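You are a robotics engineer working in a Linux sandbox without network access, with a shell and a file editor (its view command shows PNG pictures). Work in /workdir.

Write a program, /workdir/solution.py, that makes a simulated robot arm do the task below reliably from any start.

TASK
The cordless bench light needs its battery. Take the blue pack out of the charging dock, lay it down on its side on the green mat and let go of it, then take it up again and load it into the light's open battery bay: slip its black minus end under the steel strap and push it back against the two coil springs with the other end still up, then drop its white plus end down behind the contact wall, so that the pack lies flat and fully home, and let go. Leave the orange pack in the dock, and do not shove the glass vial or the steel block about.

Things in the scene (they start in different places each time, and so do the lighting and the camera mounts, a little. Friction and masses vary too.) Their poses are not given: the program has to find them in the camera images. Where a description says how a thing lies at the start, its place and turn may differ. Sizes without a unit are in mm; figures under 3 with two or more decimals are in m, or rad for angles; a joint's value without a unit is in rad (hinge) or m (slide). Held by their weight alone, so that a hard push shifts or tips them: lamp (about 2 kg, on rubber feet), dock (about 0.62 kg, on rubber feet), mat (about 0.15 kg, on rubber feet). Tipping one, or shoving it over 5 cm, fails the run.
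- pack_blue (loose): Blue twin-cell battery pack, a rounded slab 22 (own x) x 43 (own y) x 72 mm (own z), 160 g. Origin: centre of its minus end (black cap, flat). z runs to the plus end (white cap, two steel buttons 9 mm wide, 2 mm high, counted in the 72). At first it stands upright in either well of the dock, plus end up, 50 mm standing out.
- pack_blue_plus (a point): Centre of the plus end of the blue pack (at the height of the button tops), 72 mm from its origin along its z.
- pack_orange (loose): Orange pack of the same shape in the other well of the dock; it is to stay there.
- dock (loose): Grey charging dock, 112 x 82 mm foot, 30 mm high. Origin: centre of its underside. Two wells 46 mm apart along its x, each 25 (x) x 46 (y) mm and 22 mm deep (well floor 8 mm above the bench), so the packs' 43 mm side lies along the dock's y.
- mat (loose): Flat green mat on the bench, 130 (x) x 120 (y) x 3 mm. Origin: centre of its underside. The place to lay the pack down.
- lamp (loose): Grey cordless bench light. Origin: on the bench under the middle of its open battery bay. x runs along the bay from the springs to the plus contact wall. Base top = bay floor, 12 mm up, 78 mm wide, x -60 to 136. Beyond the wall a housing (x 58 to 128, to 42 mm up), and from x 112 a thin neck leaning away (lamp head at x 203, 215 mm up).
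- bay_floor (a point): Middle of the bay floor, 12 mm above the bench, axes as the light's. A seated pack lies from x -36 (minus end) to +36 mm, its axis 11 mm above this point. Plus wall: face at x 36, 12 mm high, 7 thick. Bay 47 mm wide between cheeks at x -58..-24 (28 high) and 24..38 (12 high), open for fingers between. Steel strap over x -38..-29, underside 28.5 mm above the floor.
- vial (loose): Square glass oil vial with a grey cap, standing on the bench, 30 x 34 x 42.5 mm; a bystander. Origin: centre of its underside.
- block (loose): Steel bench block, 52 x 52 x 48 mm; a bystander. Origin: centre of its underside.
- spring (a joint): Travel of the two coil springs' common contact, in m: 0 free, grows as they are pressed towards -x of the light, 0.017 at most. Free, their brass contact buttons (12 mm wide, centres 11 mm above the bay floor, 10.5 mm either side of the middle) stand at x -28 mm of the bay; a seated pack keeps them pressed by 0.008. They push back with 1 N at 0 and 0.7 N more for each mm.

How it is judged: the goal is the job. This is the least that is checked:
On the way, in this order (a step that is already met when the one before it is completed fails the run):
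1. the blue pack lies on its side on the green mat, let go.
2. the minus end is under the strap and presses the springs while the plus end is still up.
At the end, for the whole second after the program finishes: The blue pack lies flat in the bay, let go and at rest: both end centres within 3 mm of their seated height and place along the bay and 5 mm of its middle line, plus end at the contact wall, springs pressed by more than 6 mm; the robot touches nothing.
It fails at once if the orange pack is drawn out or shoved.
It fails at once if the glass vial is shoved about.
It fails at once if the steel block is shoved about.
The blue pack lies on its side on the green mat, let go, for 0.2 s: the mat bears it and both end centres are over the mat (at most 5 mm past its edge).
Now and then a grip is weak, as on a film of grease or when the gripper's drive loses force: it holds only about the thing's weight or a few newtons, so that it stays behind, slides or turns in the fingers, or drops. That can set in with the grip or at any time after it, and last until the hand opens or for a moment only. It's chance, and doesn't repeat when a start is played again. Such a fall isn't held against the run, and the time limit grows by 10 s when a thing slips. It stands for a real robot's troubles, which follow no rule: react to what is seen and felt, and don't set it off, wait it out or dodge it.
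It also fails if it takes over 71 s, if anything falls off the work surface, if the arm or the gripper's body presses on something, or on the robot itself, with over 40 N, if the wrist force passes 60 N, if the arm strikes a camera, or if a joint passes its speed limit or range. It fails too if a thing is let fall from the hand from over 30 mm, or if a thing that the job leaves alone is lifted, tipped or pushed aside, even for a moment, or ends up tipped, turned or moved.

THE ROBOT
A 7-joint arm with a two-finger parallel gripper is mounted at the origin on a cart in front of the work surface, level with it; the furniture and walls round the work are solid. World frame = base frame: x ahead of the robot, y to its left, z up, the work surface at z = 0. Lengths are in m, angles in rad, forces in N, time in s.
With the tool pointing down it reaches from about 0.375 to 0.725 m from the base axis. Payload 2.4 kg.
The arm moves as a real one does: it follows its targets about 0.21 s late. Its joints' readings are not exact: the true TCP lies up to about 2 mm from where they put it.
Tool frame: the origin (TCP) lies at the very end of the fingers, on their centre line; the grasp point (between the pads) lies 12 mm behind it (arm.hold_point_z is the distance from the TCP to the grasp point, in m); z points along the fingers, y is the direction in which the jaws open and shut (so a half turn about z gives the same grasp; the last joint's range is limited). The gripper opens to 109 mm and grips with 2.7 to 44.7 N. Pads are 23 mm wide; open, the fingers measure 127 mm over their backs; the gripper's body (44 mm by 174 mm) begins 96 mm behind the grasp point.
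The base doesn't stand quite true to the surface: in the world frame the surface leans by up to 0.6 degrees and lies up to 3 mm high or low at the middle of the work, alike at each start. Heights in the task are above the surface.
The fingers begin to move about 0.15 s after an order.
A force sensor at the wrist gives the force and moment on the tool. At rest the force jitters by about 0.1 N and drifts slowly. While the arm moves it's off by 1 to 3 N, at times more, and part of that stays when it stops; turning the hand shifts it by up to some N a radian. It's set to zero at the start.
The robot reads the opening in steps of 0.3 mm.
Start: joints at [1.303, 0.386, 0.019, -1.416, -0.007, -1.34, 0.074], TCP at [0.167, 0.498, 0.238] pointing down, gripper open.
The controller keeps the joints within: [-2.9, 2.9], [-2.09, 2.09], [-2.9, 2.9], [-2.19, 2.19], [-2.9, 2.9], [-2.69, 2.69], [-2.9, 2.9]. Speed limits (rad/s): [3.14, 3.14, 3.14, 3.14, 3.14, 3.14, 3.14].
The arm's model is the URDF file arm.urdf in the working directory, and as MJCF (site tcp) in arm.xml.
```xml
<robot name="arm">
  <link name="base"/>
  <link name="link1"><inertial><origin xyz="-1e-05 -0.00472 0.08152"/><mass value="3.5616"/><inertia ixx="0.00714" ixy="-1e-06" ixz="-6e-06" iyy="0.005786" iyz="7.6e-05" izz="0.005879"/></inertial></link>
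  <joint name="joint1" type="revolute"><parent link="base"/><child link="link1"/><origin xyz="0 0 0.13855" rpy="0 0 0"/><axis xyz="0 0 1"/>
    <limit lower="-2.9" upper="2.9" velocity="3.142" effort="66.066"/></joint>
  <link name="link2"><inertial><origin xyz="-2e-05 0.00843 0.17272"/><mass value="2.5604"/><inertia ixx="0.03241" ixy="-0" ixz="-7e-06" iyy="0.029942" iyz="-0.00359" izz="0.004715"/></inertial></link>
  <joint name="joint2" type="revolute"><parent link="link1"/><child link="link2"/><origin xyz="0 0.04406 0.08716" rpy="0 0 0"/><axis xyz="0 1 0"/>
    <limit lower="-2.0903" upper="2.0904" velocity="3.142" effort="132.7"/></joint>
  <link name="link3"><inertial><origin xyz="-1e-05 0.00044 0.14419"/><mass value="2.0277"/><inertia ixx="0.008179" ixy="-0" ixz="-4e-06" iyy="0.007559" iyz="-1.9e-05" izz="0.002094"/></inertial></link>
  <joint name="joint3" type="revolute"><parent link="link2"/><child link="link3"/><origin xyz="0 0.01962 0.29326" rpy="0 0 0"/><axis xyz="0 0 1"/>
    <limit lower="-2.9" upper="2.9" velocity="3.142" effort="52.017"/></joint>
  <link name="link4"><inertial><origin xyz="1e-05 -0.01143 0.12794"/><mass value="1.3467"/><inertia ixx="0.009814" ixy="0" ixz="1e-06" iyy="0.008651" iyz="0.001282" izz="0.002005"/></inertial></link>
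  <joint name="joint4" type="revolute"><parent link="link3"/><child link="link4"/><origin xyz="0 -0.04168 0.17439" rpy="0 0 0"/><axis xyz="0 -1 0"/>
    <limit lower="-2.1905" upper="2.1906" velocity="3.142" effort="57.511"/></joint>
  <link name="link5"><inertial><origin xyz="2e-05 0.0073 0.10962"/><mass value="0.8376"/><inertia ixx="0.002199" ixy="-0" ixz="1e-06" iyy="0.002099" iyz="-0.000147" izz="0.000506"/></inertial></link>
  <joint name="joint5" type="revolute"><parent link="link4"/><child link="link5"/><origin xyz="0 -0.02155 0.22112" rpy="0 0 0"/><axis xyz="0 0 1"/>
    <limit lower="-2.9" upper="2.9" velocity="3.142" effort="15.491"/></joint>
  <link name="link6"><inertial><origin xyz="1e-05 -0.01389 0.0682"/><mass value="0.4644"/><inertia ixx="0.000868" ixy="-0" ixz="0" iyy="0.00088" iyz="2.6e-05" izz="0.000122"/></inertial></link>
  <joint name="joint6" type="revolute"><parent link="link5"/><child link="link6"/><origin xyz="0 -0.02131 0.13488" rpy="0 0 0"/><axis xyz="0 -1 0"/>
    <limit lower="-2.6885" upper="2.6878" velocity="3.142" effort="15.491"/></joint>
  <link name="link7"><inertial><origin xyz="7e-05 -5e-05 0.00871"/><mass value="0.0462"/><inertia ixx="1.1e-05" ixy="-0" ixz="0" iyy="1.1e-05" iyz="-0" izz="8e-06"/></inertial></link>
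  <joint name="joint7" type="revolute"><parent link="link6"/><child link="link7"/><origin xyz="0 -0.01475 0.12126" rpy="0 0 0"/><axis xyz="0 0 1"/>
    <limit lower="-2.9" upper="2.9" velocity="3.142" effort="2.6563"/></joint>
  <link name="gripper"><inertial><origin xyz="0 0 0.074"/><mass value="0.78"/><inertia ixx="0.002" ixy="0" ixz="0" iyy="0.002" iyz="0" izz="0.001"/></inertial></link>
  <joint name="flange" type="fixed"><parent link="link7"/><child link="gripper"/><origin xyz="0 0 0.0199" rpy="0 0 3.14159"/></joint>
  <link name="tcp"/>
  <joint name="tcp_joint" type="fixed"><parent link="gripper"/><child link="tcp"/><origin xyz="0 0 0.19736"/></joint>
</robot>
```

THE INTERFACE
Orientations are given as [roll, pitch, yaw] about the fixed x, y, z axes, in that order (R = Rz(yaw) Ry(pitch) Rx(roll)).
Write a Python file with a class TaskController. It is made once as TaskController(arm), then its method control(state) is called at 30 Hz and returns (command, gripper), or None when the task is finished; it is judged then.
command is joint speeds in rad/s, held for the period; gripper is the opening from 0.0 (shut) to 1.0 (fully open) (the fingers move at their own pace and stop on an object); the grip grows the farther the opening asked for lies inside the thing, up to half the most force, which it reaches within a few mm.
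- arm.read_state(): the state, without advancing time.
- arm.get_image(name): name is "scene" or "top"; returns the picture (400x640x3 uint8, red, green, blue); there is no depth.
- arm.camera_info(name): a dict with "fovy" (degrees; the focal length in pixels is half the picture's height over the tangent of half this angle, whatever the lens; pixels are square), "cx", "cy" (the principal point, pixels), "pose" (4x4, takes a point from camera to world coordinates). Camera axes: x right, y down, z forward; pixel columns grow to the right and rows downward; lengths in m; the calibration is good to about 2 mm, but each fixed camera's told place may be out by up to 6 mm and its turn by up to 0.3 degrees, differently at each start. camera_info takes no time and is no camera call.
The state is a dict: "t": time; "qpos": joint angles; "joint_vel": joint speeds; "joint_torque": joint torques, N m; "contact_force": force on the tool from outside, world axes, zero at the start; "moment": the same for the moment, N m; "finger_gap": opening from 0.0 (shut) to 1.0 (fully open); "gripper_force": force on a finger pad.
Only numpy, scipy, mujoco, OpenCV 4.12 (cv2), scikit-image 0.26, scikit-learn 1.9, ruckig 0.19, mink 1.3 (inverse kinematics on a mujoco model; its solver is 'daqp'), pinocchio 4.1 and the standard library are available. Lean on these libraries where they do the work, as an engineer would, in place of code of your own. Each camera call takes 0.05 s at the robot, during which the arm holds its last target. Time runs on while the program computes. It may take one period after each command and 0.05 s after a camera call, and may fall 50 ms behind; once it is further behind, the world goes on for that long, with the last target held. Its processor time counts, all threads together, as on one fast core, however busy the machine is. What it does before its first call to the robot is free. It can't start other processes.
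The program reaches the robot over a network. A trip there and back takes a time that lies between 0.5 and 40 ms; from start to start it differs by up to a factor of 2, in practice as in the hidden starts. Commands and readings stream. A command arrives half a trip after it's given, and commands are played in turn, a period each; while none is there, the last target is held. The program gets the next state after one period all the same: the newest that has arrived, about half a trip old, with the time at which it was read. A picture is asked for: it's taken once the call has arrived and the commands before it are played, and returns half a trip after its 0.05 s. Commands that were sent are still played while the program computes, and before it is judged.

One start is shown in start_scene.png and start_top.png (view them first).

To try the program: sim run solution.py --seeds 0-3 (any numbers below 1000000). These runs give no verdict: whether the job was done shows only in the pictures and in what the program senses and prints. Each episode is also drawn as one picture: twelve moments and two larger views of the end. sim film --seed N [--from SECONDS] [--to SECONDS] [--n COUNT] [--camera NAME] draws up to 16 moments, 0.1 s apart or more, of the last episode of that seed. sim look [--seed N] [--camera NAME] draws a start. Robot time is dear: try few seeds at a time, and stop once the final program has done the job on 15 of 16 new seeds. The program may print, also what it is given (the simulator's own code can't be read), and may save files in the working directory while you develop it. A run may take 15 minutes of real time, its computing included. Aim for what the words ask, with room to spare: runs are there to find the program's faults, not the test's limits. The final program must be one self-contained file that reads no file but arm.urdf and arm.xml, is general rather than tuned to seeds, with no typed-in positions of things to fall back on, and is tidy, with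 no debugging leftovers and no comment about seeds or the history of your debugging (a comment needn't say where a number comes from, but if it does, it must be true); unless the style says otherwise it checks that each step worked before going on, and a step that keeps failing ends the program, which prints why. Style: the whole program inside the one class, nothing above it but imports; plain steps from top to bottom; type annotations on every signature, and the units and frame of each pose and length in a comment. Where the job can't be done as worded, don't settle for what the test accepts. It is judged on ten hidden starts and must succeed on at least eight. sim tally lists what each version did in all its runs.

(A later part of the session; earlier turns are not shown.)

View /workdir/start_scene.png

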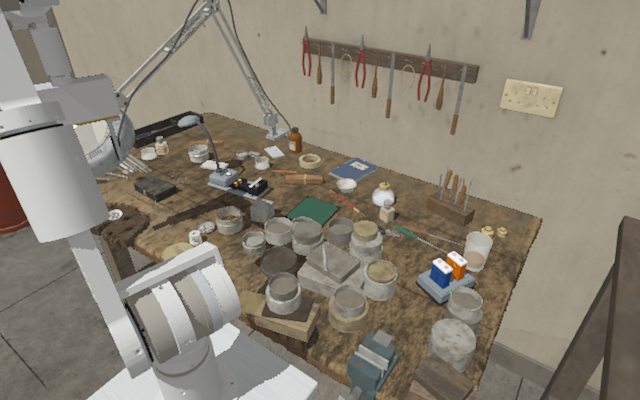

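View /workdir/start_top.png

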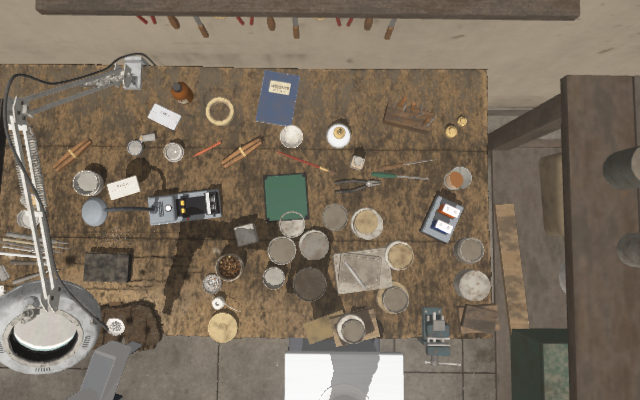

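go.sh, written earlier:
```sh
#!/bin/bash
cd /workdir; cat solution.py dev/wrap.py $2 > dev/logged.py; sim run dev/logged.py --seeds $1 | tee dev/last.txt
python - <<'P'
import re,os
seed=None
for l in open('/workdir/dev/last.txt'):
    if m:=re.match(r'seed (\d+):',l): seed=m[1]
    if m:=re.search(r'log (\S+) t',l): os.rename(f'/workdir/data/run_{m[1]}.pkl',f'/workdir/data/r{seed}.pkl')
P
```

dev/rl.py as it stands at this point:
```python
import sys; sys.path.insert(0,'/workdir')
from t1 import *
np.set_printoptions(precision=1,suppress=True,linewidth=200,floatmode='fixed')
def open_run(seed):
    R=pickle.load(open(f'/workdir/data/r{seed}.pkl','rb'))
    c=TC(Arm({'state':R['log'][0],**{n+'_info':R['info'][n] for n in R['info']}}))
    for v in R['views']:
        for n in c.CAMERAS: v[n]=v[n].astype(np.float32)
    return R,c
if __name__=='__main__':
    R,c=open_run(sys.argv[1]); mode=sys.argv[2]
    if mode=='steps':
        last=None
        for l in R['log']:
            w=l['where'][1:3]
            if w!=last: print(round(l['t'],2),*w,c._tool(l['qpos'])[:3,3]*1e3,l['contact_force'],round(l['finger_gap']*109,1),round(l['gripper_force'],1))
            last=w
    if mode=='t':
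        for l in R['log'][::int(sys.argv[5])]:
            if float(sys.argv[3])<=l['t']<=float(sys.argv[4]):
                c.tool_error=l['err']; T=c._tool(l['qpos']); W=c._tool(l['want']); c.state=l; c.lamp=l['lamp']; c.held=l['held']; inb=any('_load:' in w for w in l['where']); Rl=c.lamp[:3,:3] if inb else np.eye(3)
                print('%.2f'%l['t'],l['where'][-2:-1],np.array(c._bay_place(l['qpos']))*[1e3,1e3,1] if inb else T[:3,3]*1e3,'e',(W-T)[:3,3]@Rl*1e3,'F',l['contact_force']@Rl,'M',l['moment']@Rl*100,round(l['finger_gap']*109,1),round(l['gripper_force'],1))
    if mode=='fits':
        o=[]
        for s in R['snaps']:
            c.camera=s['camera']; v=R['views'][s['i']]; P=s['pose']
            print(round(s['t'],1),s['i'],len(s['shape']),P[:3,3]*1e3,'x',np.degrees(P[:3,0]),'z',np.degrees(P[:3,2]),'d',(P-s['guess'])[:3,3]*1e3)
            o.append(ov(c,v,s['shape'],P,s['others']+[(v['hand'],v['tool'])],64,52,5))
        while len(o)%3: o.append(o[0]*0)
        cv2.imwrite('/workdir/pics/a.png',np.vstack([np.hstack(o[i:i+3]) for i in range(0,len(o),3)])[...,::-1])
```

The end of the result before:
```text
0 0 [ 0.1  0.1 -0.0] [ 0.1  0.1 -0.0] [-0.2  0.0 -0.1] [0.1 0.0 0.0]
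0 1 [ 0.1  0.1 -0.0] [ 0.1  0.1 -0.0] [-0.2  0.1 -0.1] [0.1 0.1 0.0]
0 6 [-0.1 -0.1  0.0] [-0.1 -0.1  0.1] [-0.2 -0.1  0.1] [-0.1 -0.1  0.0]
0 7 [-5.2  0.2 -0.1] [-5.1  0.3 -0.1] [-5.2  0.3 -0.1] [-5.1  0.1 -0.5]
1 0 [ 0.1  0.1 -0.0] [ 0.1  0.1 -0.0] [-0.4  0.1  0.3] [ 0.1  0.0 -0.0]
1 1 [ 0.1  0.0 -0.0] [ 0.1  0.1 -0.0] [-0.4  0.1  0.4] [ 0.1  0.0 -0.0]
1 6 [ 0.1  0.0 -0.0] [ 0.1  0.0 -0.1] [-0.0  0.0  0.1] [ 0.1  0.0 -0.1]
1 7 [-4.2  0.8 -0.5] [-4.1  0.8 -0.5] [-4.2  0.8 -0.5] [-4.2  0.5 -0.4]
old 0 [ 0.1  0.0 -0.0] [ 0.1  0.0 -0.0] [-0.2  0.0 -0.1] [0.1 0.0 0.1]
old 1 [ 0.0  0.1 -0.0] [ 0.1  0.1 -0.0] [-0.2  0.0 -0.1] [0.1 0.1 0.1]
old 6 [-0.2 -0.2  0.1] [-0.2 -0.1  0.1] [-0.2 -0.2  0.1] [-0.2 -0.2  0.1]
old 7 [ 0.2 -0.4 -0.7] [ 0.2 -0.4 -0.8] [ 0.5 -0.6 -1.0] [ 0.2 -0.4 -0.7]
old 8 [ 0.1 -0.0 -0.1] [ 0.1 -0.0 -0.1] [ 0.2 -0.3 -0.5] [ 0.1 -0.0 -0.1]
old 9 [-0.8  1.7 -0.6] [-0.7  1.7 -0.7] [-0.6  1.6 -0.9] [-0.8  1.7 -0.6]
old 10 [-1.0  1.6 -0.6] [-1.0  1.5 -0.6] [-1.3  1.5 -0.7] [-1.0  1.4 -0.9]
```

```bash
cd /workdir; cat > dev/sum.py <<'E'
from rl import *
import mujoco
from scipy.ndimage import uniform_filter1d as uf
tiles=[]
for sd in sys.argv[1:]:
    R,c=open_run(sd); V=R['views']; log=R['log']; last=[v for v in V if 'camera' in v][-1]; c.camera=last['camera']; L=log[-1]['lamp']
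    c.lamp=L; c.lamp_view=V[1]; c._refit_lamp(); L0=c.lamp
    # dock and mat: first view against last
    D=last['dock']; mv=[]
    for sh,P,oth,cams in ((c.DOCKED_ORANGE,D,[(c.DOCK+c.DOCKED_BLUE,D)],c.CAMERAS),(c.MAT,last['mat'],[],('top',))):
        a=c._fit(V[0],sh,P,c.LEVEL,oth,cams); b=c._fit(V[-1],sh,a,c.LEVEL,oth,cams); mv.append((b-a)[:2,3]*1e3)
    # unexplained joint torque (link contacts)
    t=np.array([l['t'] for l in log]); Q=np.array([l['qpos'] for l in log]); Vv=np.array([l['joint_vel'] for l in log]); A=np.gradient(uf(Vv,3,axis=0),t+np.arange(len(t))*1e-6,axis=0).clip(-8,8)
    d=mujoco.MjData(c.model); res=[]; J=np.zeros((3,7))
    for l,q,v,a in zip(log,Q,Vv,A):
        d.qpos[:]=q; d.qvel[:]=v; d.qacc[:]=a; mujoco.mj_inverse(c.model,d); mujoco.mj_jacSite(c.model,d,J,None,0); res.append(l['joint_torque']-d.qfrc_inverse+J.T@l['contact_force'])
    res=np.abs(uf(np.array(res),5,axis=0))
    print(sd,'lamp slid',(np.linalg.inv(L0)@L)[:2,3]*1e3,'orange',mv[0],'mat',mv[1],'torque res',res.max(0)[:4],'lamp',L[:2,3]*1e3,'maxq',np.abs(Q).max(0)[[3,6]],'q4',Q[:,3].max().round(2))
    v=V[-1]; tiles.append(np.hstack([show(v[n].astype(np.uint8),[],c._project(n,c.camera[n],L[:3,3]+[0,0,.02]),56,40,8) for n in c.CAMERAS])); cv2.putText(tiles[-1],sd,(5,25),0,.9,(255,255,0),2)
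while len(tiles)%2: tiles.append(tiles[0]*0)
cv2.imwrite('/workdir/pics/a.png',np.vstack([np.hstack(tiles[i:i+2]) for i in range(0,len(tiles),2)])[...,::-1])
E
dev/go.sh 2-5; python dev/sum.py 2 3 4 5
```

View /workdir/pics/a.png

```text
seed 2: ran (38.22 s, 0.92 s of it while the program computed)
  peaks (forces smoothed over 0.04 s; joint_speed as a share of its limit): {'wrist_N': 11.0, 'joint_speed': 0.75}
  printed:
    slip? 0.997 0.915
    mat rise 0.002339946426282228
    finds [(-25, 0.24), (72, 0.89)] [-167.  -96.   16. -230. -130.   16.]
    slip? 1.009 0.897
    floor True 0.001696080242699273
    push 59 7.34945827017532 -0.0005683601028391924 [ 7.34945827 -1.56518117  2.03830011]
    down 56 0.00011027704613147775 1.1091833326517089 -0.0005136589919609649 [ 8.58893924 -0.40113104  5.80244798]
    wall True -0.037613884716265915 -0.038000675446865036 [2.47203448 2.00470623 7.6771832 ]
    finds [(48, 0.86)] [-36.  -1.  23.  36.  -1.  23.]
    The pack is seated in the bay.
    log 0.46426 t 36.7
seed 3: ran (70.81 s, 3.99 s of it while the program computed)
  peaks (forces smoothed over 0.04 s; joint_speed as a share of its limit): {'wrist_N': 25.88, 'joint_speed': 0.75}
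  printed:
    The pack dropped on the way to the mat.
    finds [(-23, 0.26), (12, 0.64), (20, 0.71)] [-363.  -58.   20. -337. -125.    8.]
    finds [(-20, 0.3), (38, 0.72), (39, 0.73)] [-342. -123.   11. -359.  -53.   11.]
    The pack did not come along.
    finds [(-22, 0.28), (4, 0.53), (17, 0.69)] [-367.  -51.   25. -340. -117.   15.]
    finds [(-21, 0.29), (40, 0.73), (40, 0.74)] [-339. -121.   11. -361.  -53.   11.]
    The pack did not come along.
    finds [(-21, 0.28), (4, 0.53), (15, 0.66)] [-370.  -57.   19. -342. -123.    9.]
    finds [(-20, 0.3), (39, 0.73), (41, 0.74)] [-345. -122.   11. -362.  -52.   11.]
    The pack did not come along.
    finds [(-22, 0.28), (5, 0.54), (15, 0.65)] [-367.  -56.   20. -345. -124.    8.]
    finds [(-20, 0.29), (39, 0.73), (41, 0.75)] [-346. -122.   11. -363.  -52.   11.]
    The pack did not come along.
    log 0.47950 t 69.5
seed 4: ran (38.73 s, 1.15 s of it while the program computed)
  peaks (forces smoothed over 0.04 s; joint_speed as a share of its limit): {'wrist_N': 10.39, 'joint_speed': 0.75}
  printed:
    slip? 1.007 0.917
    mat rise 0.0018353445396133072
    finds [(-23, 0.28), (71, 0.88)] [-147.  -70.   16. -212. -100.   16.]
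    slip? 0.968 0.927
    floor True 0.0017233427024122266
    push 59 7.241714292940895 -0.001342416140726034 [ 7.24171429 -1.3071705   2.44749737]
    down 58 -0.0002623288029926854 0.7760619541427355 -0.0032028327912972804 [ 9.05836257 -0.74706264  5.70302955]
    wall True -0.03382669675925255 -0.03607528402137749 [2.70737756 2.077341   7.61290866]
    finds [(46, 0.86)] [-36.  -1.  23.  36.  -1.  23.]
    The pack is seated in the bay.
    log 0.48008 t 37.2
seed 5: ran (40.03 s, 1.11 s of it while the program computed)
  peaks (forces smoothed over 0.04 s; joint_speed as a share of its limit): {'wrist_N': 31.71, 'joint_speed': 0.73}
  printed:
    slip? -1.219 0.872
    The pack has slipped in the fingers.
    slip? 0.914 0.862
    finds [(-31, 0.21), (75, 0.92)] [-164. -114.   14. -215. -165.   14.]
    slip? 1.016 0.916
    floor True -0.00025635962070039847
    push 60 7.264693166563947 -0.0007243100267997973 [ 7.26469317 -1.39738841  2.00595788]
    down 57 -3.7127610243029366e-05 0.9200212112713273 -0.002378748977100789 [ 8.90555944 -1.10051641  5.75980077]
    wall True -0.035185679598612435 -0.03664131188923263 [2.95170042 1.29971858 7.02360015]
    finds [(48, 0.87)] [-38.  -0.  23.  34.  -0.  27.]
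    The pack is seated in the bay.
    log 0.45459 t 38.5
seed 2 drawn, picture: /workdir/pics/film_17_2.png
seed 3 drawn, picture: /workdir/pics/film_17_3.png
seed 4 drawn, picture: /workdir/pics/film_17_4.png
seed 5 drawn, picture: /workdir/pics/film_17_5.png
4 run
2 lamp slid [-2.3  0.5] orange [-0.3 -0.1] mat [-0.5  0.2] torque res [3.1 7.3 1.6 2.4] lamp [500.5 408.8] maxq [1.7 2.3] q4 -0.46
3 lamp slid [1.2 0.3] orange [-0.1 -0.2] mat [ 0.1 -0.3] torque res [3.0 6.6 1.6 2.7] lamp [487.5 401.7] maxq [1.8 2.2] q4 -0.84
4 lamp slid [-0.1 -0.1] orange [-0.1 -0.1] mat [ 0.0 -0.1] torque res [2.8 7.0 1.6 3.2] lamp [549.3 362.9] maxq [1.7 2.3] q4 -0.8
5 lamp slid [ 0.0 -0.0] orange [-0.1  0.0] mat [-0.0 -0.0] torque res [3.7 6.8 2.4 3.1] lamp [480.0 408.3] maxq [1.7 2.2] q4 -0.76
```

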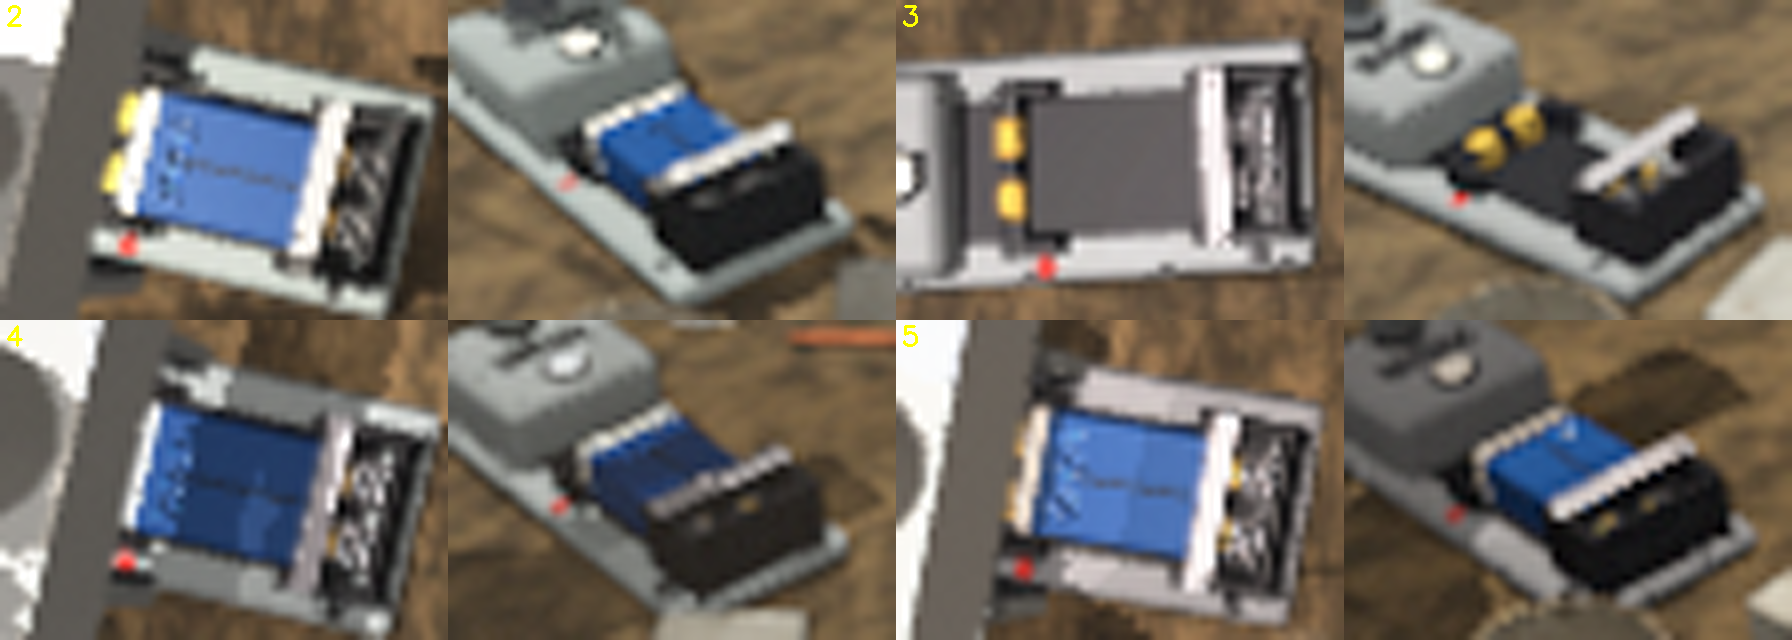

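```bash
cd /workdir; python dev/rl.py 3 t 6.9 10.8 3 | cut -c1-150; python dev/rl.py 3 steps | sed -n 10,32p;  python dev/rl.py 5 t 7 17.5 4 | cut -c1-150; cat > dev/vw.py <<'E'
from rl import *
# seed:view:x,y,z
o=[]
for a in sys.argv[1:]:
    sd,i,P=a.split(':'); R,c=open_run(sd); v=R['views'][int(i)]; c.camera=R['snaps'][-1]['camera']; P=np.array(eval(P))/1e3
    o.append(np.hstack([show(v[n].astype(np.uint8),[],c._project(n,c.camera[n],P),90,70,5) for n in c.CAMERAS]))
while len(o)%2: o.append(o[0]*0)
cv2.imwrite('/workdir/pics/b.png',np.vstack([np.hstack(o[i:i+2]) for i in range(0,len(o),2)])[...,::-1])
E
python dev/vw.py 3:4:590,50,10 3:5:590,50,10 3:6:590,50,10 3:8:590,50,10 5:3:585,190,50 5:4:585,190,50; python dev/rl.py 3 fits >/dev/null
```

View /workdir/pics/b.png

```text
6.91 ['_pick:172'] [ 508.1 -171.2   66.7] e [-0.0  0.0  0.0] F [ 0.1 -0.5 -0.1] M [  0.6 -37.8  -0.0] 54.0 0.0
7.01 ['_pick:172'] [ 508.1 -171.3   66.7] e [-0.0  0.0  0.0] F [ 0.1 -0.5 -0.2] M [  0.0 -37.2   0.5] 49.2 0.0
7.11 ['_pick:172'] [ 508.1 -171.2   66.7] e [-0.0 -0.1  0.0] F [ 0.6 -0.3  0.2] M [  8.1 -33.7  -6.5] 44.4 0.3
7.21 ['_pick:172'] [ 508.2 -171.0   66.7] e [-0.0 -0.2  0.0] F [-0.2 -0.6 -0.3] M [ -3.8 -32.5   2.8] 43.0 22.3
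7.31 ['_set_gap:915'] [ 508.1 -171.0   66.7] e [ 0.0 -0.2  0.0] F [ 0.0 -0.3  0.0] M [  4.4 -32.7  -3.4] 43.0 22.3
7.41 ['_set_gap:915'] [ 508.1 -171.0   66.7] e [-0.0 -0.2  0.0] F [-0.1 -0.3 -0.1] M [  0.4 -32.3  -0.2] 43.0 22.3
7.51 ['_set_gap:915'] [ 508.1 -171.0   66.7] e [ 0.0 -0.2  0.0] F [-0.1 -0.4 -0.2] M [  2.9 -32.4  -1.3] 43.0 22.3
7.61 ['_pick:183'] [ 508.1 -171.0   66.7] e [ 0.0 -0.2  0.3] F [-0.1 -0.4 -0.1] M [  1.3 -31.5  -0.9] 43.0 22.3
7.71 ['_pick:183'] [ 508.1 -171.0   66.7] e [ 0.0 -0.2  2.3] F [-0.1 -0.4  0.0] M [  1.7 -31.4  -0.4] 43.0 22.3
7.81 ['_pick:183'] [ 508.1 -171.0   66.7] e [ 0.0 -0.2  6.9] F [-0.1 -0.7 -0.3] M [ -0.4 -40.2   0.2] 43.0 22.3
7.91 ['_pick:183'] [ 507.3 -170.8   67.1] e [ 0.8 -0.5 13.0] F [-0.1 -0.7 -2.0] M [ -1.5 -63.3   1.0] 43.0 22.3
8.01 ['_pick:183'] [ 506.8 -170.6   69.8] e [ 1.3 -0.6 17.4] F [ 0.5 -0.7 -2.8] M [  0.3 -77.1  -0.1] 43.0 22.3
8.11 ['_pick:183'] [ 507.0 -170.6   76.3] e [ 1.1 -0.6 17.8] F [ 0.1 -0.8 -1.8] M [  0.7 -59.5  -0.2] 43.0 22.3
8.21 ['_pick:183'] [ 507.5 -170.9   83.7] e [ 0.6 -0.3 17.3] F [-0.7 -1.0 -2.8] M [  0.8 -60.4   0.1] 43.0 22.3
8.31 ['_pick:183'] [ 507.9 -171.0   91.2] e [ 0.3 -0.2 15.9] F [-0.2 -0.6 -2.0] M [  0.6 -60.2   1.0] 43.0 22.3
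8.41 ['_pick:183'] [ 508.1 -171.1   98.2] e [ 0.1 -0.1 12.3] F [-0.0 -1.2 -2.1] M [  0.7 -59.7  -0.1] 43.0 22.3
8.51 ['_pick:183'] [ 508.2 -171.2  104.1] e [-0.0 -0.1  7.5] F [ 0.3 -0.7 -2.1] M [  1.4 -59.5  -0.7] 43.0 22.3
8.61 ['_pick:184'] [ 508.2 -171.3  108.1] e [-0.0  0.1  3.6] F [ 0.2 -0.5 -2.3] M [  0.5 -58.7   0.3] 43.0 22.3
8.71 ['_pick:184'] [ 508.1 -171.4  110.1] e [0.0 0.2 1.6] F [ 0.2 -0.5 -2.4] M [  1.0 -59.4  -0.2] 43.0 22.3
8.81 ['_pick:184'] [ 508.0 -171.4  111.0] e [0.1 0.2 0.7] F [-0.0 -0.6 -2.3] M [ -0.0 -59.7  -0.6] 43.0 22.3
8.91 ['_travel:868'] [ 508.0 -171.4  111.3] e [0.1 0.2 0.4] F [-0.1 -0.5 -2.5] M [  1.2 -60.2   0.0] 43.0 22.3
9.01 ['_travel:868'] [ 508.0 -171.4  111.5] e [0.1 0.3 1.0] F [ 0.1 -0.5 -2.5] M [  1.0 -61.3  -0.5] 43.0 22.3
9.11 ['_travel:868'] [ 508.1 -171.6  111.9] e [0.4 1.7 2.8] F [ 0.2 -0.5 -2.6] M [ -1.7 -60.3   1.1] 43.0 22.3
9.21 ['_travel:868'] [ 508.4 -170.4  112.7] e [1.5 6.1 5.4] F [-0.1 -0.6 -2.2] M [ -2.2 -61.3  -0.2] 43.0 22.3
9.31 ['_travel:868'] [ 509.3 -166.8  114.5] e [ 4.1 17.0  7.8] F [-0.4 -0.8 -2.0] M [  3.8 -62.5  -4.6] 43.0 22.3
9.41 ['_travel:868'] [ 510.4 -161.9  117.5] e [ 9.3 37.1  8.8] F [-0.7 -1.1 -1.9] M [ -9.6 -59.4   1.8] 43.0 22.3
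9.51 ['_travel:868'] [ 512.6 -152.3  121.0] e [15.2 60.1  8.0] F [ 0.4 -3.4 -1.6] M [-31.3 -52.2  12.3] 43.0 22.3
9.61 ['_travel:868'] [ 518.1 -130.9  124.1] e [19.0 76.4  6.4] F [-0.4 -1.8 -1.6] M [-26.7 -54.5   5.1] 43.0 22.3
9.71 ['_travel:868'] [ 526.0 -116.2  126.2] e [ 21.2 102.5   4.5] F [  6.4 -19.3   0.4] M [-399.5 -186.0  169.9] 43.0 22.7
9.81 ['_travel:868'] [540.3 -92.4 129.4] e [ 17.3 120.7  -0.0] F [ 14.8 -20.5   2.1] M [-429.7 -308.5  134.8] 45.9 25.6
9.91 ['_travel:868'] [547.5 -40.0 132.6] e [ 20.3 109.3  -5.9] F [ 13.2 -10.6  17.1] M [-113.5 -112.8   22.3] 31.9 11.3
10.01 ['_travel:868'] [555.8   9.1 131.5] e [21.4 98.1 -9.1] F [-1.7 -1.9 -1.5] M [-37.4 -20.7  10.1] 29.2 0.0
10.11 ['_travel:868'] [564.8  51.8 128.5] e [ 20.6  88.4 -11.9] F [-0.7 -0.6 -0.9] M [-40.8 -30.4   7.3] 28.9 0.0
10.21 ['_travel:868'] [573.9  89.9 124.7] e [ 17.8  75.8 -15.5] F [0.4 0.3 0.3] M [-29.2 -28.9  -1.2] 28.9 0.0
10.31 ['_travel:868'] [582.8 123.8 120.0] e [ 12.6  57.0 -18.6] F [-1.4 -0.9  0.8] M [-32.8 -28.7  -2.1] 28.9 0.0
10.41 ['_travel:868'] [589.0 150.7 113.7] e [  7.9  36.1 -18.6] F [-0.5  0.1 -0.9] M [-35.6 -27.5  -3.1] 28.9 0.0
10.51 ['_travel:868'] [593.0 168.7 106.8] e [  4.3  19.6 -15.7] F [-1.0  0.9  0.4] M [-39.0 -27.3  -1.0] 28.9 0.0
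10.61 ['_travel:868'] [595.0 179.6 100.7] e [  2.3   8.8 -11.1] F [-0.3 -0.6 -0.6] M [-42.6 -28.5  -1.5] 28.9 0.0
10.71 ['_travel:868'] [596.2 184.2  96.4] e [ 1.1  4.1 -6.9] F [ 0.4  0.1 -0.5] M [-46.8 -26.4   0.6] 28.9 0.0
8.88 _lay_on_mat:149 _set_down:196 [ 507.7 -171.4  111.3] [-0.1 -0.6 -2.4] 43.0 22.3
10.74 _lay_on_mat:149 _set_down:199 [596.1 185.0  95.5] [-0.0  0.4 -0.7] 28.9 0.0
11.34 _lay_on_mat:149 _set_down:202 [597.2 187.4  89.8] [-0.3 -0.3  0.1] 28.9 0.0
13.15 _lay_on_mat:150 _find_pack:555 [596.8 188.5 116.3] [ 0.0 -0.2  0.1] 62.9 0.0
13.62 _lay_on_mat:150 _find_pack:562 [596.9 188.3 119.9] [-0.3 -0.2 -0.1] 62.9 0.0
16.09 _lay_on_mat:150 _find_pack:563 [127.9 399.9 240.8] [-0.8 -0.1 -0.7] 62.9 0.0
16.56 _lay_on_mat:148 _pick:160 [130.2 398.2 237.9] [-0.2 -0.1 -0.1] 62.9 0.0
19.77 _lay_on_mat:148 _pick:163 [586.3  53.2  59.4] [ 0.5 -1.3  0.1] 62.9 0.0
20.31 _lay_on_mat:148 _pick:166 [587.7  54.3  49.6] [-0.2 -0.5 -0.0] 62.9 0.0
21.52 _lay_on_mat:148 _pick:170 [586.9  54.8  11.7] [0.3 0.0 1.3] 62.9 0.6
21.98 _lay_on_mat:148 _pick:172 [587.7  55.3   9.1] [ 0.7 -0.5  2.4] 62.9 1.2
23.02 _lay_on_mat:148 _pick:183 [588.9  51.9   9.0] [ 7.9 -3.2 -1.7] 43.0 23.1
23.58 _lay_on_mat:148 _pick:184 [580.2  58.4  14.8] [ 0.4 -0.2 -3.4] 43.0 22.3
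23.85 _lay_on_mat:148 _pick:188 [581.7  58.1  16.6] [ 0.3 -0.1 -1.9] 43.0 22.3
25.78 _lay_on_mat:148 _pick:189 [587.2  55.4  11.8] [ 0.2 -0.2 -0.3] 43.0 22.8
27.62 _lay_on_mat:150 _find_pack:555 [587.2  51.2 109.5] [ 1.2 -1.0 -0.1] 62.9 0.0
28.15 _lay_on_mat:150 _find_pack:562 [586.9  54.9 119.3] [ 0.2 -0.6 -0.3] 62.9 0.0
30.71 _lay_on_mat:150 _find_pack:563 [130.6 398.4 238.7] [ 0.4 -0.1  0.2] 62.9 0.0
31.18 _lay_on_mat:148 _pick:160 [130.0 399.2 236.9] [ 0.0 -0.0  0.0] 62.9 0.0
34.48 _lay_on_mat:148 _pick:163 [585.4  54.0  58.6] [-0.1  0.1 -0.4] 62.9 0.0
35.01 _lay_on_mat:148 _pick:166 [586.3  54.9  48.8] [ 0.2 -0.4 -0.2] 62.9 0.0
36.21 _lay_on_mat:148 _pick:170 [586.5  54.6  11.9] [-1.6 -0.3  5.9] 62.9 2.1
36.67 _lay_on_mat:148 _pick:172 [587.7  55.2   9.2] [ 1.7 -0.4  2.0] 62.9 1.0
7.06 ['_set_gap:915'] [ 503.2 -173.1   66.2] e [-0.0 -0.0  0.0] F [ 1.9 -0.6 -0.8] M [-15.2 -44.6  -9.0] 43.0 22.3
7.19 ['_set_gap:915'] [ 503.2 -173.1   66.2] e [-0.0 -0.0  0.0] F [ 2.0 -0.6 -0.7] M [-16.4 -44.9  -6.7] 43.0 22.3
7.33 ['_pick:183'] [ 503.2 -173.1   66.2] e [-0.0 -0.0  0.7] F [ 2.0 -0.7 -0.7] M [-16.2 -45.3  -7.5] 43.0 22.3
7.46 ['_pick:183'] [ 503.2 -173.1   66.2] e [-0.0 -0.0  5.0] F [ 1.9 -0.7 -0.8] M [-15.3 -44.3  -7.4] 43.0 22.3
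7.59 ['_pick:183'] [ 502.4 -172.8   66.7] e [ 0.8 -0.3 12.9] F [ 2.2 -1.2 -2.6] M [-25.0 -69.1  -5.0] 43.0 22.3
7.72 ['_pick:183'] [ 501.9 -172.8   71.3] e [ 1.3 -0.3 17.7] F [ 2.7 -1.0 -3.5] M [-28.9 -81.0  -5.6] 43.0 22.3
7.86 ['_pick:183'] [ 502.4 -173.1   80.8] e [ 0.8 -0.0 17.5] F [ 2.1 -1.1 -2.9] M [-26.1 -70.5  -5.5] 43.0 22.3
7.99 ['_pick:183'] [ 502.8 -173.3   90.7] e [ 0.4  0.2 15.8] F [ 2.5 -0.8 -2.8] M [-24.9 -69.5  -6.2] 43.0 22.3
8.12 ['_pick:183'] [ 503.1 -173.4   99.9] e [ 0.1  0.3 10.7] F [ 2.4 -0.9 -2.7] M [-23.5 -66.8  -5.5] 43.0 22.3
8.26 ['_pick:183'] [ 503.1 -173.4  106.5] e [0.0 0.3 4.7] F [ 2.4 -0.4 -2.4] M [-24.8 -67.5  -6.3] 43.0 22.3
8.39 ['_pick:184'] [ 503.1 -173.4  109.6] e [0.1 0.3 1.6] F [ 2.2 -1.0 -2.7] M [-24.6 -69.0  -6.1] 43.0 22.3
8.53 ['_pick:184'] [ 503.1 -173.3  110.6] e [0.1 0.2 0.6] F [ 2.2 -0.8 -2.7] M [-24.2 -69.2  -6.6] 43.0 22.3
8.66 ['_travel:868'] [ 503.1 -173.3  110.9] e [0.1 0.2 0.6] F [ 2.1 -0.7 -2.7] M [-23.8 -69.3  -6.3] 43.0 22.3
8.79 ['_travel:868'] [ 503.2 -173.0  111.2] e [0.3 1.2 2.9] F [ 2.4 -0.9 -2.5] M [-24.7 -68.4  -6.2] 43.0 22.3
8.93 ['_travel:868'] [ 503.7 -171.1  112.7] e [2.1 8.6 6.5] F [ 2.3 -0.8 -2.2] M [-27.5 -67.4  -4.5] 43.0 22.3
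9.06 ['_travel:868'] [ 505.1 -165.7  116.0] e [ 7.5 29.5  8.9] F [ 1.7 -1.4 -2.4] M [-30.9 -66.4  -4.2] 43.0 22.3
9.19 ['_travel:868'] [ 507.7 -154.4  120.7] e [15.6 60.1  8.2] F [ 1.0 -1.9 -2.0] M [-38.2 -59.7  -0.1] 43.0 22.3
9.32 ['_travel:868'] [ 516.3 -126.1  125.6] e [19.9 82.9  5.0] F [ 2.7 -0.3 -0.8] M [-47.6 -55.8   4.5] 43.0 22.3
9.46 ['_travel:868'] [524.4 -99.4 132.9] e [ 25.9 111.4  -3.2] F [  6.2 -20.8  19.1] M [-273.5   57.5  171.2] 43.0 22.7
9.59 ['_travel:868'] [546.5 -49.4 135.8] e [ 17.6 115.7  -9.5] F [ 11.3 -13.3  20.0] M [-107.6  -82.6   17.0] 45.0 23.3
9.72 ['_travel:868'] [556.4  20.9 130.7] e [ 20.1  94.3 -10.7] F [ 3.4 -0.5 -2.5] M [-55.5 -51.8  10.0] 44.7 21.6
9.86 ['_travel:868'] [568.9  74.3 126.1] e [ 17.4  78.9 -15.3] F [ 1.3 -1.2 -0.8] M [-56.8 -47.5   5.4] 44.7 21.6
9.99 ['_travel:868'] [579.6 119.7 119.2] e [ 11.8  54.1 -18.8] F [ 1.1 -0.9 -1.3] M [-59.8 -45.3   4.1] 44.7 21.6
10.12 ['_travel:868'] [587.0 152.2 110.1] e [  6.0  27.4 -17.4] F [ 1.1 -0.2 -0.9] M [-68.0 -44.6   5.1] 44.7 21.6
10.26 ['_travel:868'] [590.8 168.9 101.1] e [  2.2  11.2 -11.6] F [ 0.5 -2.9 -2.6] M [-79.6 -43.2   6.9] 44.7 21.6
10.39 ['_rest:919'] [592.2 176.4  95.2] e [ 0.9  3.8 -5.9] F [ 0.2 -2.0 -2.1] M [-83.4 -41.5   8.2] 44.7 21.6
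10.53 ['_rest:919'] [592.9 178.4  92.7] e [ 0.2  1.7 -3.4] F [ 0.0 -2.1 -1.8] M [-86.7 -40.3   9.9] 44.7 21.6
10.66 ['_rest:919'] [593.2 179.7  91.3] e [-0.1  0.4 -2.1] F [ 0.3 -2.0 -2.1] M [-87.4 -39.6   8.9] 44.7 21.6
10.79 ['_rest:919'] [593.1 179.9  90.1] e [-0.0  0.3 -0.9] F [ 0.6 -2.1 -1.9] M [-86.3 -37.9   8.3] 44.7 21.6
10.93 ['_stop_and_look:649'] [593.2 179.7  89.6] e [-0.1  0.4 -0.3] F [ 0.1 -2.1 -1.7] M [-86.8 -37.4   8.8] 44.7 21.6
11.28 ['_set_down:208'] [593.5 179.2  89.4] e [-0.3  0.9 -0.1] F [ 0.3 -2.0 -1.9] M [-86.8 -38.1   8.9] 44.7 21.6
11.42 ['_set_down:208'] [593.6 179.2  89.3] e [-0.3  1.0 -1.1] F [ 0.4 -1.9 -1.7] M [-86.7 -39.0   8.2] 44.7 21.6
11.55 ['_set_down:208'] [593.6 179.3  88.8] e [-0.4  1.0 -2.7] F [ 0.4 -2.2 -1.6] M [-85.4 -38.7   9.0] 44.7 21.6
11.68 ['_set_down:208'] [593.6 179.4  87.5] e [-0.5  1.1 -4.5] F [ 0.7 -2.6 -1.2] M [-85.5 -41.6  10.7] 44.7 21.6
11.82 ['_set_down:208'] [593.6 179.5  85.2] e [-0.6  1.1 -6.3] F [-0.2 -2.2 -1.2] M [-82.1 -38.6   9.0] 44.7 21.6
11.95 ['_set_down:208'] [593.6 179.7  81.9] e [-0.7  1.0 -7.3] F [ 0.6 -2.0 -1.6] M [-80.7 -41.2   7.9] 44.7 21.6
12.08 ['_set_down:208'] [593.6 180.0  78.1] e [-0.8  1.0 -7.8] F [ 1.2 -0.6 -2.4] M [-79.7 -42.8   6.2] 44.7 21.6
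12.22 ['_set_down:208'] [593.5 180.1  73.9] e [-0.8  1.0 -7.9] F [ 2.1 -1.9 -0.3] M [-77.8 -42.3   3.9] 44.7 21.6
12.35 ['_set_down:208'] [593.5 180.2  69.6] e [-0.9  1.1 -7.9] F [ 1.8 -1.0 -1.3] M [-78.0 -43.2   3.2] 44.7 21.7
12.48 ['_set_down:208'] [593.4 180.3  65.4] e [-0.9  1.2 -7.9] F [ 2.1 -1.3 -2.5] M [-77.9 -43.8  -0.9] 44.7 21.7
12.62 ['_set_down:208'] [593.3 180.4  61.1] e [-1.0  1.3 -7.8] F [ 2.1 -1.8 -2.2] M [-80.0 -43.6  -4.7] 44.7 21.7
12.75 ['_set_down:208'] [593.3 180.5  56.8] e [-1.0  1.3 -7.0] F [ 2.6 -1.7 -2.8] M [-83.5 -42.2  -6.0] 44.7 21.7
12.88 ['_set_down:208'] [593.1 180.7  53.0] e [-0.9  1.3 -5.4] F [ 1.6 -2.2 -3.3] M [-85.8 -43.7 -10.1] 44.7 21.7
13.02 ['_set_down:208'] [593.1 180.8  49.9] e [-0.9  1.1 -3.5] F [ 1.0 -2.6 -2.7] M [-88.9 -42.6 -11.4] 44.7 21.7
13.15 ['_set_down:208'] [593.0 180.9  47.9] e [-0.8  1.1 -1.8] F [ 1.3 -1.6 -3.6] M [-91.5 -42.4 -12.0] 44.7 21.7
13.28 ['_rest:919'] [593.0 180.9  47.0] e [-0.8  1.1 -0.8] F [ 1.6 -2.1 -3.3] M [-91.7 -42.1 -12.9] 44.7 21.7
13.42 ['_rest:919'] [592.8 180.9  46.5] e [-0.7  1.1 -0.3] F [ 1.6 -2.5 -2.9] M [-93.5 -41.2 -11.3] 44.7 21.7
13.55 ['_rest:919'] [592.7 181.0  46.3] e [-0.5  1.0 -0.2] F [ 1.5 -2.4 -2.9] M [-93.7 -42.5 -11.1] 44.7 21.7
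13.68 ['_lower:337'] [592.4 181.2  46.2] e [-0.3  0.7 -0.1] F [ 1.6 -2.5 -3.1] M [-92.0 -41.6 -11.7] 44.7 21.7
14.03 ['_lower:337'] [592.2 181.8  46.2] e [-0.1  0.0 -1.1] F [ 1.8 -2.4 -3.1] M [-91.7 -42.8 -12.5] 44.7 21.7
14.16 ['_lower:337'] [592.2 181.8  45.7] e [-0.1  0.0 -5.4] F [ 1.5 -2.4 -2.8] M [-91.6 -41.5 -11.6] 44.7 21.7
14.29 ['_lower:337'] [592.2 181.8  43.0] e [ -0.1   0.1 -10.2] F [ 1.9 -2.3 -3.1] M [-91.0 -41.2 -12.7] 44.7 21.7
14.43 ['_lower:337'] [592.2 181.9  37.5] e [ -0.0   0.0 -11.6] F [ 2.3 -2.4 -2.7] M [-91.1 -42.0 -11.3] 44.7 21.7
14.56 ['_lower:337'] [592.1 182.0  30.8] e [ 0.1 -0.0 -8.3] F [ 1.7 -2.6 -2.6] M [-91.8 -43.1 -11.4] 44.7 21.7
14.69 ['_lower:337'] [592.1 182.0  25.7] e [ 0.1 -0.1 -3.5] F [ 1.8 -2.4 -3.0] M [-93.4 -42.4 -12.3] 44.7 21.7
14.82 ['_lower:338'] [592.0 182.1  23.3] e [ 0.1 -0.1 -1.1] F [ 1.5 -2.5 -2.9] M [-90.6 -43.1 -11.6] 44.7 21.7
14.96 ['_lower:338'] [592.1 182.1  22.5] e [ 0.1 -0.1 -0.4] F [ 1.6 -2.2 -2.7] M [-90.8 -41.7 -10.7] 44.7 21.7
15.09 ['_lower:340'] [592.1 182.1  22.3] e [ 0.1 -0.1 -0.1] F [ 1.4 -2.2 -2.8] M [-90.8 -42.2 -10.1] 44.7 21.7
15.22 ['_lower:340'] [592.1 182.1  22.2] e [ 0.1 -0.1 -0.4] F [ 1.4 -2.4 -2.6] M [-90.6 -41.7 -10.7] 44.7 21.7
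15.36 ['_lower:340'] [592.1 182.1  22.0] e [ 0.1 -0.1 -1.1] F [ 1.5 -2.4 -2.9] M [-89.7 -41.9 -10.5] 44.7 21.7
15.49 ['_lower:340'] [592.0 182.1  21.4] e [ 0.1 -0.1 -1.5] F [ 1.3 -2.3 -2.9] M [-89.9 -42.1 -10.3] 44.7 21.7
15.62 ['_lower:340'] [592.0 182.1  20.5] e [ 0.2 -0.2 -1.7] F [ 1.5 -2.5 -3.0] M [-90.7 -42.2 -10.5] 44.7 21.7
15.76 ['_lower:340'] [592.0 182.1  19.4] e [ 0.2 -0.2 -1.8] F [ 1.4 -2.2 -3.2] M [-90.3 -43.1 -10.9] 44.7 21.7
15.89 ['_lower:340'] [591.9 182.2  18.4] e [ 0.2 -0.2 -1.8] F [ 1.5 -2.5 -3.0] M [-91.1 -43.1 -10.6] 44.7 21.7
16.02 ['_lower:340'] [591.9 182.2  17.3] e [ 0.3 -0.2 -1.8] F [ 1.5 -2.4 -2.9] M [-91.0 -42.9 -10.3] 44.7 21.7
16.16 ['_lower:340'] [591.8 182.2  16.4] e [ 0.3 -0.3 -1.9] F [ 1.7 -2.7 -2.3] M [-83.9 -37.6 -10.7] 44.7 22.1
16.29 ['_let_go:348'] [591.9 182.2  16.1] e [-0.0  0.0  0.0] F [ 1.9 -2.2 -0.1] M [-46.0 -17.5 -12.8] 44.7 23.3
16.43 ['_let_go:349'] [591.9 182.2  16.0] e [-0.0  0.0  0.1] F [ 1.8 -2.4  0.4] M [-42.0 -10.9 -11.4] 44.7 23.5
16.56 ['_let_go:349'] [591.9 182.2  16.0] e [-0.0  0.0  0.1] F [ 1.9 -2.4  0.3] M [-41.5 -12.2 -11.9] 44.7 23.5
16.69 ['_let_go:349'] [591.9 182.2  16.0] e [-0.0  0.0  0.1] F [ 1.8 -2.2  0.3] M [-41.6 -14.2 -11.5] 44.7 23.5
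16.82 ['_let_go:349'] [592.4 182.4  16.1] e [-0.5 -0.2  0.0] F [ 2.8 -1.8  1.1] M [-20.8 -23.3 -36.4] 46.8 1.1
16.96 ['_set_gap:915'] [592.6 182.8  16.1] e [-0.8 -0.7  0.0] F [ 3.9 -1.6  1.3] M [-17.3 -31.1 -49.0] 56.4 1.2
17.09 ['_set_gap:915'] [592.5 183.2  16.1] e [-0.6 -1.0  0.0] F [ 3.8 -1.7  1.3] M [-18.7 -31.6 -47.9] 62.3 1.2
17.23 ['_let_go:353'] [592.5 183.2  16.1] e [-0.3 -1.6  0.5] F [ 3.9 -1.6  1.3] M [-15.0 -32.1 -52.8] 62.9 1.3
17.36 ['_let_go:353'] [591.9 183.0  16.1] e [ 3.5 -8.1  5.7] F [ 3.3 -1.5  0.9] M [-20.8 -31.3 -46.9] 62.9 1.0
17.49 ['_let_go:353'] [591.7 181.0  18.5] e [ 11.6 -22.3  15.8] F [ 1.1 -1.8 -1.3] M [-62.0 -26.7 -11.4] 62.9 0.0
```

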